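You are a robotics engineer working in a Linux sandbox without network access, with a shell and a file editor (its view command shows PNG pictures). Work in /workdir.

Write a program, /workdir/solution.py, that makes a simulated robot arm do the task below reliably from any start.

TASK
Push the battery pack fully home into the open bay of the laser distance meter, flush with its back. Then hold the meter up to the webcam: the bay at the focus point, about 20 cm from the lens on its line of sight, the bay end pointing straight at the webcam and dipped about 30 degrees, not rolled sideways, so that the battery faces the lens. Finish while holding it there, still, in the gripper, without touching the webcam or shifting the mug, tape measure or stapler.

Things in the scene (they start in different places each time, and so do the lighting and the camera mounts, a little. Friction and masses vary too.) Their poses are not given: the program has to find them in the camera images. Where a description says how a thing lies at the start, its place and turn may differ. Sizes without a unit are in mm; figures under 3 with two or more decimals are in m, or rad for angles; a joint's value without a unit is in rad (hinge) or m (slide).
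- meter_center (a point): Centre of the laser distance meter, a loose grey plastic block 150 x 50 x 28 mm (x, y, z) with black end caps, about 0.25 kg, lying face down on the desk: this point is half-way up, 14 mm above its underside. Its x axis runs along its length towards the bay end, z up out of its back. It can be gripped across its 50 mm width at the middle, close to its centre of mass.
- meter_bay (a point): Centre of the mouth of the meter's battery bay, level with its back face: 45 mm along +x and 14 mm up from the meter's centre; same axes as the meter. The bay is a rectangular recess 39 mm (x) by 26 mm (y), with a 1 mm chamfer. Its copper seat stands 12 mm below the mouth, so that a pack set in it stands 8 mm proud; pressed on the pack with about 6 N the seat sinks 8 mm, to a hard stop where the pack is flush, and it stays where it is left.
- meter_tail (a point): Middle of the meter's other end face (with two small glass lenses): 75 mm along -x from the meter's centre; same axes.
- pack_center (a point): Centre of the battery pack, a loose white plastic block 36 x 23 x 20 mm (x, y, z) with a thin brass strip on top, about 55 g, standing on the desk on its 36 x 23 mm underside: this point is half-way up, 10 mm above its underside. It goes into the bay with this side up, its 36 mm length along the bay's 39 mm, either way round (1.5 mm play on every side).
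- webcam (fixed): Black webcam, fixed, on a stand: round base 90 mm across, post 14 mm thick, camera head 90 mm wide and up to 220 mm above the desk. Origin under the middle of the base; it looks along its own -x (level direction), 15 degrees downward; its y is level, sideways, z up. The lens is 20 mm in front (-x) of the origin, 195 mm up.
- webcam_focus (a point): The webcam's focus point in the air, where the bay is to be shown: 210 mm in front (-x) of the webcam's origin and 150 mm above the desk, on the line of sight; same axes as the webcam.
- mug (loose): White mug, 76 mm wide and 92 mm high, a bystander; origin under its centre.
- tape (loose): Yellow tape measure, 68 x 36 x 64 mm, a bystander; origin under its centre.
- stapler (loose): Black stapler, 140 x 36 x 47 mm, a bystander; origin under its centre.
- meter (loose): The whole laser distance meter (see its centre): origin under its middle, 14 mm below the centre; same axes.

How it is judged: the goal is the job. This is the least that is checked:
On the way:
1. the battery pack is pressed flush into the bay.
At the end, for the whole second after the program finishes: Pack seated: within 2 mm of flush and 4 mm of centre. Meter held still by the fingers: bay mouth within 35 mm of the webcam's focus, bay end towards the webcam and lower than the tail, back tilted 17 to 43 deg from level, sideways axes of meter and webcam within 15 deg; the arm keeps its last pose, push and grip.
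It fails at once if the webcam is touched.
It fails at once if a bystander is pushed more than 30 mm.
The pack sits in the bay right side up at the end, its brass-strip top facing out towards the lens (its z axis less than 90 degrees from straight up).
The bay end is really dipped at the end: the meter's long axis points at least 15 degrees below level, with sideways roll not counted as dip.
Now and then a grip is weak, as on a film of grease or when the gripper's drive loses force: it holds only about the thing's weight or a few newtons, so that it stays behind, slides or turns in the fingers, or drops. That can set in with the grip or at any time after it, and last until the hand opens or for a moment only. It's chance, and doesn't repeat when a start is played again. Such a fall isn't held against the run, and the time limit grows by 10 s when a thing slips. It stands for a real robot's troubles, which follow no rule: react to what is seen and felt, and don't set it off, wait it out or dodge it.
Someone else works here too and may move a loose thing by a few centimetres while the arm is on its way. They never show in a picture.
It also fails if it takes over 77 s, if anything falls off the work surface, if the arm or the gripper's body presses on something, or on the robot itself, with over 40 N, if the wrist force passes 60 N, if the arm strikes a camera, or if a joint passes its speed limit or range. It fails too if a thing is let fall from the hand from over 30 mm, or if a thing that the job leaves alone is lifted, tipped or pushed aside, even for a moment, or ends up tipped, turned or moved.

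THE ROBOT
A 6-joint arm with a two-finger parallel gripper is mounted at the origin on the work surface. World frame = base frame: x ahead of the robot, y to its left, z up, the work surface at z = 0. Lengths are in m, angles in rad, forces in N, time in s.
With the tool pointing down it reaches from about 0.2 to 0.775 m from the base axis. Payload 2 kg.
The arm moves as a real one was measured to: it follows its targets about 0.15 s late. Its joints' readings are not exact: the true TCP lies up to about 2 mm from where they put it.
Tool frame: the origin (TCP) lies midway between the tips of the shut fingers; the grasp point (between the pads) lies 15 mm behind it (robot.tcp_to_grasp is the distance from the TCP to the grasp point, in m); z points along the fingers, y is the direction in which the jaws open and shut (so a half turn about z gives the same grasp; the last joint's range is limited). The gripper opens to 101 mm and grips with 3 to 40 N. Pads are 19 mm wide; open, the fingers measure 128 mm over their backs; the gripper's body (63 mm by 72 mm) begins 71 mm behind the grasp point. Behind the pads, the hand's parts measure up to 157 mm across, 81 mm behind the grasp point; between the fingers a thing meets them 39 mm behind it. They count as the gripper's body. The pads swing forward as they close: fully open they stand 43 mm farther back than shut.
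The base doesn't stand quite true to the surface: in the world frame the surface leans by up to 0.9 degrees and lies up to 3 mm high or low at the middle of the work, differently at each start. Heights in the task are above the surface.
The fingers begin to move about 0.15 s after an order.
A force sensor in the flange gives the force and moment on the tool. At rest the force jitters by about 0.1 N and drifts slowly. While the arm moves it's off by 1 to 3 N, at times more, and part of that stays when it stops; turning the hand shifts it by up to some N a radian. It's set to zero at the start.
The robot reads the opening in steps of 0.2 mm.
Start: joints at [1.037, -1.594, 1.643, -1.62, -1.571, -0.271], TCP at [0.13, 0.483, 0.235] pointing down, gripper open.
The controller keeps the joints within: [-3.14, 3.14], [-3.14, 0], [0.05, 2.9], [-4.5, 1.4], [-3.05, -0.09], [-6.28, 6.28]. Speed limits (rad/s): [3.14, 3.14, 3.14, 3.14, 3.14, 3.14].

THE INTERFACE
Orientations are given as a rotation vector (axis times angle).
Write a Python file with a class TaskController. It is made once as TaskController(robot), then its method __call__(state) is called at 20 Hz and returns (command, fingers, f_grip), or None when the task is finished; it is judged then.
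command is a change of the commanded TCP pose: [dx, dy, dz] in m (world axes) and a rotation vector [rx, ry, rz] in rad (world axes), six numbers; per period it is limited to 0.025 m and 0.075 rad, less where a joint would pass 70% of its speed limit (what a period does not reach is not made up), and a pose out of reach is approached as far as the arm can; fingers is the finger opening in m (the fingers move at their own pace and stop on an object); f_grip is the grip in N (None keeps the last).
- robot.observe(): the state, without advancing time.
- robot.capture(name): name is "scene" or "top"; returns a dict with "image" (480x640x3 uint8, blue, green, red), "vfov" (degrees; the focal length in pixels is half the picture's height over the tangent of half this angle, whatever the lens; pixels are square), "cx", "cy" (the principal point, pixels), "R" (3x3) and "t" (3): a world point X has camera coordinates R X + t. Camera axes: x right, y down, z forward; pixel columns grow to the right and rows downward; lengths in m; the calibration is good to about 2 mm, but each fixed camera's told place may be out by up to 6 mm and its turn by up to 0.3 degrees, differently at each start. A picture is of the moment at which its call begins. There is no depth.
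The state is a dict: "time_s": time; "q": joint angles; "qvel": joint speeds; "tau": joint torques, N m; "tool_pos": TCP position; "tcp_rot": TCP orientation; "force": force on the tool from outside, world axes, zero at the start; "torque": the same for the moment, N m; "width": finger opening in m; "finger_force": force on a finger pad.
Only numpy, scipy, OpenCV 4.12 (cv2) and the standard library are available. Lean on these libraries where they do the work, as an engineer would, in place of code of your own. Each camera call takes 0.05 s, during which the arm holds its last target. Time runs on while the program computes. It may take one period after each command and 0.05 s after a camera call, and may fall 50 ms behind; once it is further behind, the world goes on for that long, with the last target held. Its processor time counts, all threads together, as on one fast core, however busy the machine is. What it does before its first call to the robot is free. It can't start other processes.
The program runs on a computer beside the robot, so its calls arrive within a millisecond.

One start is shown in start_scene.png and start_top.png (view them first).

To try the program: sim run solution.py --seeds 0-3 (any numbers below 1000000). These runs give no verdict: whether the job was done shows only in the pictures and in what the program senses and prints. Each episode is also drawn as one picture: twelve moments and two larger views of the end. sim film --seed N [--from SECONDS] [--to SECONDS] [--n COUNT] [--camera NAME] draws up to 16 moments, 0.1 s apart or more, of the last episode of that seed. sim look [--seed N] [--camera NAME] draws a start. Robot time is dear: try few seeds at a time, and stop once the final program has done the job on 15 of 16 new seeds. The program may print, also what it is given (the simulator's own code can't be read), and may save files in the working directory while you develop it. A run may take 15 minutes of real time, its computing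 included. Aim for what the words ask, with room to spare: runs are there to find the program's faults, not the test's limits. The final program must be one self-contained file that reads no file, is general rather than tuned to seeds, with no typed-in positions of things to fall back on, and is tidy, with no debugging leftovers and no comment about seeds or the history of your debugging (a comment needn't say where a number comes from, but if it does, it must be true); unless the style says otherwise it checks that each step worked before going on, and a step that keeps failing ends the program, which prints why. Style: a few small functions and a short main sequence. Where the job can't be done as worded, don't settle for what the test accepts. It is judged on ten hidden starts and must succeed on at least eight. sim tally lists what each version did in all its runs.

View /workdir/start_scene.png

View /workdir/start_top.png

```bash
cd /workdir; ls -la; sim --help; nproc; python3 -V
```

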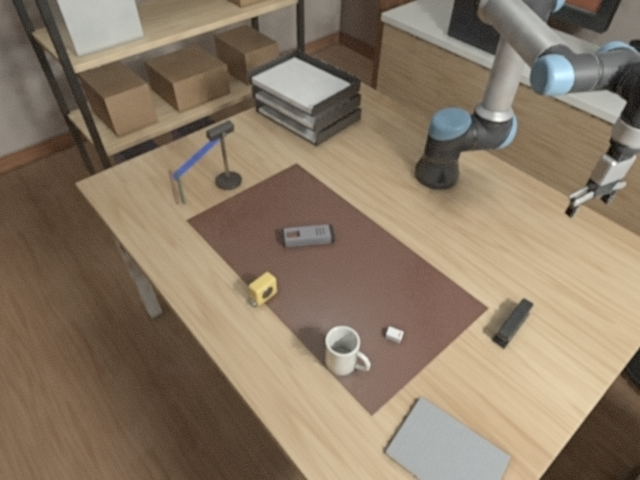

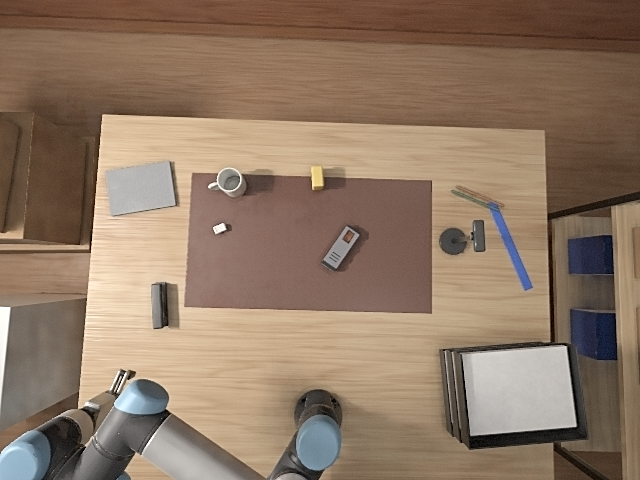

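```text
total 804
drwxr-xr-x  3 agent agent   4096 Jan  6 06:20 .
drwxr-xr-x 23 root  root    4096 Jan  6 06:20 ..
drwxr-xr-x  2 agent agent   4096 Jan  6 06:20 pics
-rw-r--r--  1 agent agent 411479 Jan  1  1970 start_scene.png
-rw-r--r--  1 agent agent 395911 Jan  1  1970 start_top.png
usage: sim [-h] {run,look,film,tally} ...

positional arguments:
  {run,look,film,tally}

options:
  -h, --help            show this help message and exit
4
Python 3.13.15
```

```bash
cd /workdir; sim run --help; sim look --help; sim film --help; sim tally --help; ls pics; for s in 0 1 2 3; do sim look --seed $s --camera top; done; ls -la . pics
```

```text
usage: sim run [-h] [--seeds SEEDS] [--film] program

positional arguments:
  program

options:
  -h, --help     show this help message and exit
  --seeds SEEDS
  --film
usage: sim look [-h] [--seed SEED] [--camera CAMERA]

options:
  -h, --help       show this help message and exit
  --seed SEED
  --camera CAMERA
usage: sim film [-h] [--seed SEED] [--from START] [--to STOP] [--n N]
                [--camera CAMERA]

options:
  -h, --help       show this help message and exit
  --seed SEED
  --from START
  --to STOP
  --n N
  --camera CAMERA
usage: sim tally [-h] [program]

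positional arguments:
  program

options:
  -h, --help  show this help message and exit
picture: /workdir/pics/look_1.png
picture: /workdir/pics/look_2.png
picture: /workdir/pics/look_3.png
picture: /workdir/pics/look_4.png
.:
total 804
drwxr-xr-x  3 agent agent   4096 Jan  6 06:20 .
drwxr-xr-x 23 root  root    4096 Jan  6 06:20 ..
drwxr-xr-x  2 agent agent   4096 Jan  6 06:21 pics
-rw-r--r--  1 agent agent 411479 Jan  1  1970 start_scene.png
-rw-r--r--  1 agent agent 395911 Jan  1  1970 start_top.png

pics:
total 1572
drwxr-xr-x 2 agent agent   4096 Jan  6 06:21 .
drwxr-xr-x 3 agent agent   4096 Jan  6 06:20 ..
-rw-r--r-- 1 agent agent 392872 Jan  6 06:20 look_1.png
-rw-r--r-- 1 agent agent 397476 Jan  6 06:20 look_2.png
-rw-r--r-- 1 agent agent 402358 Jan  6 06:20 look_3.png
-rw-r--r-- 1 agent agent 397632 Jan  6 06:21 look_4.png
```

```bash
cd /workdir; for s in 0 1 2 3; do sim look --seed $s --camera scene; done; python3 -c "
import cv2,numpy as np
for k,n in ((1,'t'),(5,'s')):
    im=[cv2.imread(f'pics/look_{i}.png') for i in range(k,k+4)]
    cv2.imwrite(f'/tmp/{n}.png',np.vstack([np.hstack(im[:2]),np.hstack(im[2:])]))
"
```

View /tmp/t.png

View /tmp/s.png

```text
picture: /workdir/pics/look_5.png
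picture: /workdir/pics/look_6.png
picture: /workdir/pics/look_7.png
picture: /workdir/pics/look_8.png
```

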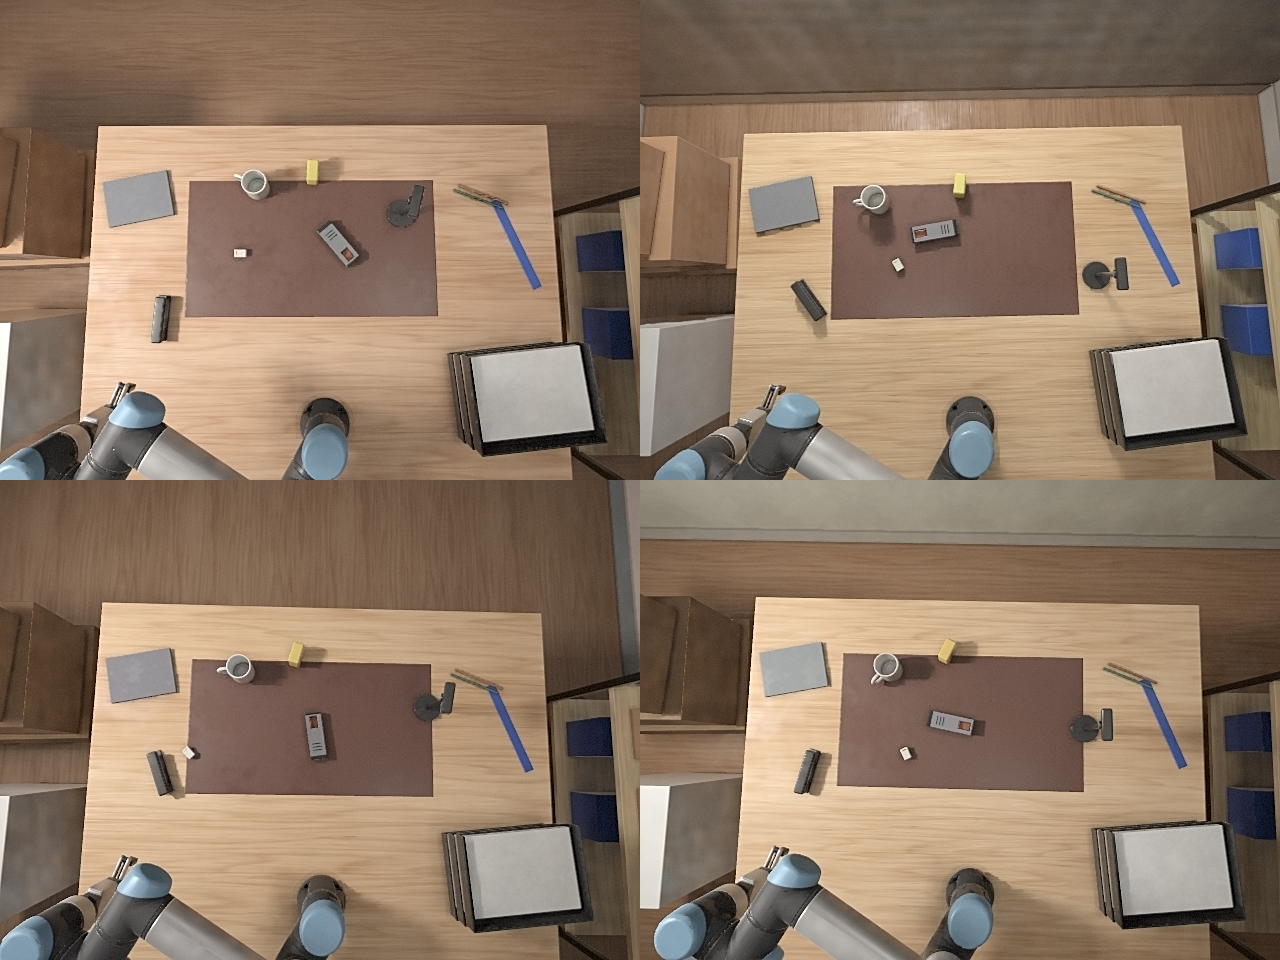

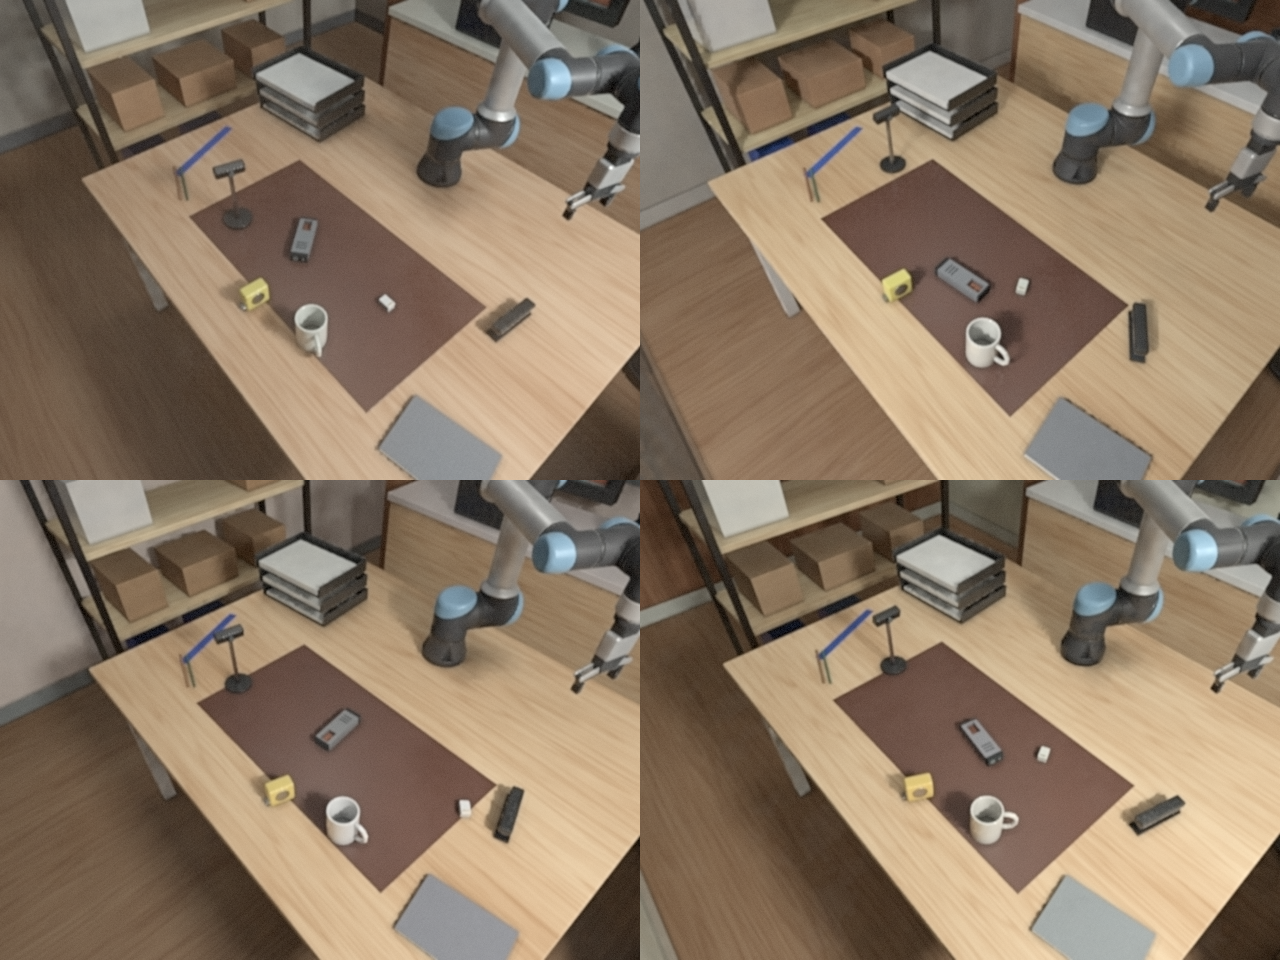

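```bash
cd /workdir; mkdir -p data; cat > probe.py <<'E'
import numpy as np, pickle, os, time
class TaskController:
    def __init__(s, robot):
        s.r=robot
        print([a for a in dir(robot) if not a.startswith('_')], robot.tcp_to_grasp)
        d={n:[robot.capture(n) for _ in range(3)] for n in ('top','scene')}
        d['state']=robot.observe()
        for n in ('top','scene'):
            c=d[n][0]; R=np.array(c['R']); print(n,{k:v for k,v in c.items() if k not in('image','R','t')}, -R.T@np.array(c['t']), R.round(3).tolist())
        print(d['state'])
        pickle.dump(d,open(f'/workdir/data/p{time.time_ns()}.pkl','wb'))
    def __call__(s,st): return None
E
time sim run probe.py --seeds 0-5; ls data pics
```

```text
seed 0: ran (1.6 s)
  peaks (forces smoothed over 0.04 s; joint_speed as a share of its limit): {'wrist_N': 0.02, 'joint_speed': 0.0}
  printed:
    ['IKError', 'capture', 'observe', 'tcp_to_grasp'] 0.015
    top {'vfov': 63.609541315377484, 'cx': 318.7160247953704, 'cy': 234.61918081990916} [0.4431359  0.00941648 1.24704287] [[-0.007, -1.0, -0.006], [-0.994, 0.008, -0.113], [0.113, 0.005, -0.994]]
    scene {'vfov': 54.47013158180564, 'cx': 317.59011535880586, 'cy': 237.09820228886358} [1.10219741 0.66551477 1.05022672] [[-0.767, 0.642, 0.014], [0.474, 0.58, -0.662], [-0.433, -0.502, -0.749]]
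    {'time_s': 0.3, 'q': array([ 1.036716, -1.593888,  1.643412, -1.6203  , -1.570812, -0.271296]), 'qvel': array([ 0.00015489,  0.00180332, -0.00022726, -0.00089449, -0.00025827,
            0.00048466]), 'tau': array([ 9.04111236e-03, -2.16720568e+01, -2.24934956e+01, -2.37989681e+00,
           -2.88512331e-03, -8.11194618e-04]), 'tool_pos': array([0.12987469, 0.48282666, 0.23498219]), 'tcp_rot': array([ 2.49331700e+00,  1.91123931e+00, -2.04254521e-05]), 'force': array([-0.12003908,  0.02054531, -0.07843512]), 'torque': array([ 0.00584011,  0.00762047, -0.00734997]), 'finger_force': 0.0, 'width': 0.100793}
seed 1: ran (1.6 s)
  peaks (forces smoothed over 0.04 s; joint_speed as a share of its limit): {'wrist_N': 0.03, 'joint_speed': 0.0}
  printed:
    ['IKError', 'capture', 'observe', 'tcp_to_grasp'] 0.015
    top {'vfov': 63.609541315377484, 'cx': 318.7160247953704, 'cy': 234.61918081990916} [0.44104087 0.03144225 1.26700749] [[-0.02, -1.0, -0.002], [-0.994, 0.02, -0.11], [0.11, -0.0, -0.994]]
    scene {'vfov': 54.47013158180564, 'cx': 317.59011535880586, 'cy': 237.09820228886358} [1.11712984 0.65366825 0.99652225] [[-0.75, 0.661, 0.014], [0.48, 0.559, -0.676], [-0.455, -0.5, -0.737]]
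    {'time_s': 0.3, 'q': array([ 1.036692, -1.593876,  1.643412, -1.620312, -1.570812, -0.271284]), 'qvel': array([-2.06327029e-03,  1.06331881e-03,  1.76343914e-03, -4.18662082e-04,
            1.16145470e-03, -3.21888651e-05]), 'tau': array([-3.37724423e-01, -2.10787044e+01, -2.25345035e+01, -2.41587053e+00,
           -1.83216195e-02, -4.78417779e-03]), 'tool_pos': array([0.12988876, 0.48282773, 0.23497761]), 'tcp_rot': array([ 2.49335140e+00,  1.91119443e+00, -2.04256606e-05]), 'force': array([-0.15746975, -0.11739906,  0.02033825]), 'torque': array([-0.00235547,  0.00402911, -0.00613763]), 'finger_force': 0.0, 'width': 0.100793}
seed 2: ran (1.6 s)
  peaks (forces smoothed over 0.04 s; joint_speed as a share of its limit): {'wrist_N': 0.03, 'joint_speed': 0.0}
  printed:
    ['IKError', 'capture', 'observe', 'tcp_to_grasp'] 0.015
    top {'vfov': 63.609541315377484, 'cx': 318.7160247953704, 'cy': 234.61918081990916} [0.43338377 0.03413502 1.27001026] [[0.014, -1.0, 0.016], [-0.993, -0.016, -0.12], [0.121, -0.014, -0.993]]
    scene {'vfov': 54.47013158180564, 'cx': 317.59011535880586, 'cy': 237.09820228886358} [1.11850033 0.66967797 1.03570231] [[-0.758, 0.652, -0.012], [0.49, 0.557, -0.67], [-0.43, -0.513, -0.742]]
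    {'time_s': 0.3, 'q': array([ 1.036668, -1.5939  ,  1.643412, -1.6203  , -1.570812, -0.271296]), 'qvel': array([ 0.00128415,  0.0002009 ,  0.00032504, -0.00025169, -0.00153962,
            0.00043277]), 'tau': array([ 9.20810375e-02, -2.18050103e+01, -2.24917777e+01, -2.38068022e+00,
           -7.03451045e-03, -1.57321990e-03]), 'tool_pos': array([0.12989743, 0.48281968, 0.23498797]), 'tcp_rot': array([ 2.49336642e+00,  1.91118220e+00, -2.94034052e-06]), 'force': array([ 0.11051551, -0.1489541 ,  0.01307693]), 'torque': array([-0.00574169, -0.00408762, -0.01033884]), 'finger_force': 0.0, 'width': 0.100793}
seed 3: ran (1.6 s)
  peaks (forces smoothed over 0.04 s; joint_speed as a share of its limit): {'wrist_N': 0.03, 'joint_speed': 0.0}
  printed:
    ['IKError', 'capture', 'observe', 'tcp_to_grasp'] 0.015
    top {'vfov': 63.609541315377484, 'cx': 318.7160247953704, 'cy': 234.61918081990916} [0.43086385 0.02507587 1.26751704] [[0.023, -1.0, -0.012], [-0.994, -0.022, -0.103], [0.103, 0.014, -0.995]]
    scene {'vfov': 54.47013158180564, 'cx': 317.59011535880586, 'cy': 237.09820228886358} [1.10506061 0.66051418 1.03793193] [[-0.759, 0.651, -0.014], [0.495, 0.562, -0.663], [-0.423, -0.51, -0.749]]
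    {'time_s': 0.3, 'q': array([ 1.036704, -1.5939  ,  1.6434  , -1.620288, -1.5708  , -0.27132 ]), 'qvel': array([-0.00116296,  0.00090447, -0.00018596,  0.00020983,  0.00167705,
           -0.00118211]), 'tau': array([ 4.03908401e-01, -2.18491666e+01, -2.24778621e+01, -2.38122521e+00,
            1.94073892e-02,  4.03929181e-03]), 'tool_pos': array([0.12987672, 0.4828266 , 0.23499267]), 'tcp_rot': array([ 2.49331792e+00,  1.91126377e+00, -9.97895398e-06]), 'force': array([-0.04295067,  0.04567149, -0.06759617]), 'torque': array([ 0.00307007,  0.00088796, -0.00329569]), 'finger_force': 0.0, 'width': 0.100793}
seed 4: ran (1.6 s)
  peaks (forces smoothed over 0.04 s; joint_speed as a share of its limit): {'wrist_N': 0.02, 'joint_speed': 0.0}
  printed:
    ['IKError', 'capture', 'observe', 'tcp_to_grasp'] 0.015
    top {'vfov': 63.609541315377484, 'cx': 318.7160247953704, 'cy': 234.61918081990916} [0.43756905 0.02066241 1.27307612] [[0.012, -1.0, -0.012], [-0.993, -0.01, -0.117], [0.116, 0.013, -0.993]]
    scene {'vfov': 54.47013158180564, 'cx': 317.59011535880586, 'cy': 237.09820228886358} [1.12707723 0.69277956 1.02533032] [[-0.745, 0.667, 0.0], [0.484, 0.54, -0.689], [-0.459, -0.513, -0.725]]
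    {'time_s': 0.3, 'q': array([ 1.036692, -1.5939  ,  1.643412, -1.6203  , -1.570812, -0.271296]), 'qvel': array([-5.49427098e-05, -1.49279665e-03,  2.92563152e-04, -2.07370454e-04,
           -5.81443764e-04,  1.43486832e-03]), 'tau': array([-2.48919478e-01, -2.11003617e+01, -2.25336845e+01, -2.41368189e+00,
           -5.79662663e-03, -5.13314992e-03]), 'tool_pos': array([0.12988584, 0.4828228 , 0.23498797]), 'tcp_rot': array([ 2.49334349e+00,  1.91121212e+00, -2.94000785e-06]), 'force': array([ 0.12735341, -0.22460181,  0.0134055 ]), 'torque': array([ 0.00206911,  0.00129089, -0.00116883]), 'finger_force': 0.0, 'width': 0.100793}
seed 5: ran (1.6 s)
  peaks (forces smoothed over 0.04 s; joint_speed as a share of its limit): {'wrist_N': 0.02, 'joint_speed': 0.0}
  printed:
    ['IKError', 'capture', 'observe', 'tcp_to_grasp'] 0.015
    top {'vfov': 63.609541315377484, 'cx': 318.7160247953704, 'cy': 234.61918081990916} [0.43560847 0.02605275 1.25581409] [[-0.016, -1.0, 0.004], [-0.994, 0.016, -0.108], [0.108, -0.006, -0.994]]
    scene {'vfov': 54.47013158180564, 'cx': 317.59011535880586, 'cy': 237.09820228886358} [1.1085365  0.64875762 1.03527302] [[-0.783, 0.621, 0.025], [0.451, 0.595, -0.665], [-0.428, -0.51, -0.746]]
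    {'time_s': 0.3, 'q': array([ 1.036704, -1.5939  ,  1.6434  , -1.620288, -1.5708  , -0.271296]), 'qvel': array([-3.38596966e-05, -7.06291279e-04,  9.67069791e-04,  1.35555735e-04,
            7.53870479e-04, -5.50463206e-04]), 'tau': array([ 9.08504173e-03, -2.18359209e+01, -2.24867726e+01, -2.38209719e+00,
           -1.01982045e-02,  5.49968379e-03]), 'tool_pos': array([0.12987672, 0.4828266 , 0.23499267]), 'tcp_rot': array([ 2.49334086e+00,  1.91123385e+00, -9.97883113e-06]), 'force': array([ 0.09066209, -0.04954367, -0.04365998]), 'torque': array([-0.00928251,  0.00683391,  0.00516271]), 'finger_force': 0.0, 'width': 0.100793}
6 run
data:
p1799216490483998348.pkl
p1799216490743840478.pkl
p1799216490774878683.pkl
p1799216490913203998.pkl
p1799216495525193863.pkl
p1799216495556788863.pkl

pics:
look_1.png
look_2.png
look_3.png
look_4.png
look_5.png
look_6.png
look_7.png
look_8.png

real	0m11.578s
user	0m0.062s
sys	0m0.008s
```

```bash
cd /workdir; cat > dv.py <<'E'
import numpy as np, cv2, pickle, glob
def load(pat='data/p*.pkl'): return [pickle.load(open(f,'rb')) for f in sorted(glob.glob(pat))]
def K(c):
    f=240/np.tan(np.radians(c['vfov']/2)); return np.array([[f,0,c['cx']],[0,f,c['cy']],[0,0,1]])
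def proj(c,X):
    p=(np.asarray(X)@np.array(c['R']).T+c['t'])@K(c).T; return p[...,:2]/p[...,2:]
def ortho(c,img,z,x0,x1,y0,y1,res):
    xs=np.arange(x1,x0,-res); ys=np.arange(y1,y0,-res)
    X=np.stack(np.broadcast_arrays(xs[:,None],ys[None,:],z),-1)
    p=proj(c,X).astype(np.float32)
    return cv2.remap(img,p[...,0],p[...,1],cv2.INTER_CUBIC)
E
python3 -c "
from dv import *
D=load()
o=[]
for d in D[:3]:
    o.append(np.hstack([ortho(d[n][0],d[n][0]['image'],0.02,.2,.85,-.6,.55,.0013) for n in ('top','scene')]))
cv2.imwrite('/tmp/a.png',np.vstack(o))
d=D[0]
for n in ('top','scene'):
    print(np.std(d[n][0]['image'].astype(float)-d[n][1]['image'])/1.414)
cv2.imwrite('/tmp/b.png',cv2.resize(d['top'][0]['image'][140:340,140:500],None,fx=5,fy=5,interpolation=cv2.INTER_NEAREST))
"
```

View /tmp/a.png

View /tmp/b.png

```text
1.9931816546251828
2.0460959642385
```

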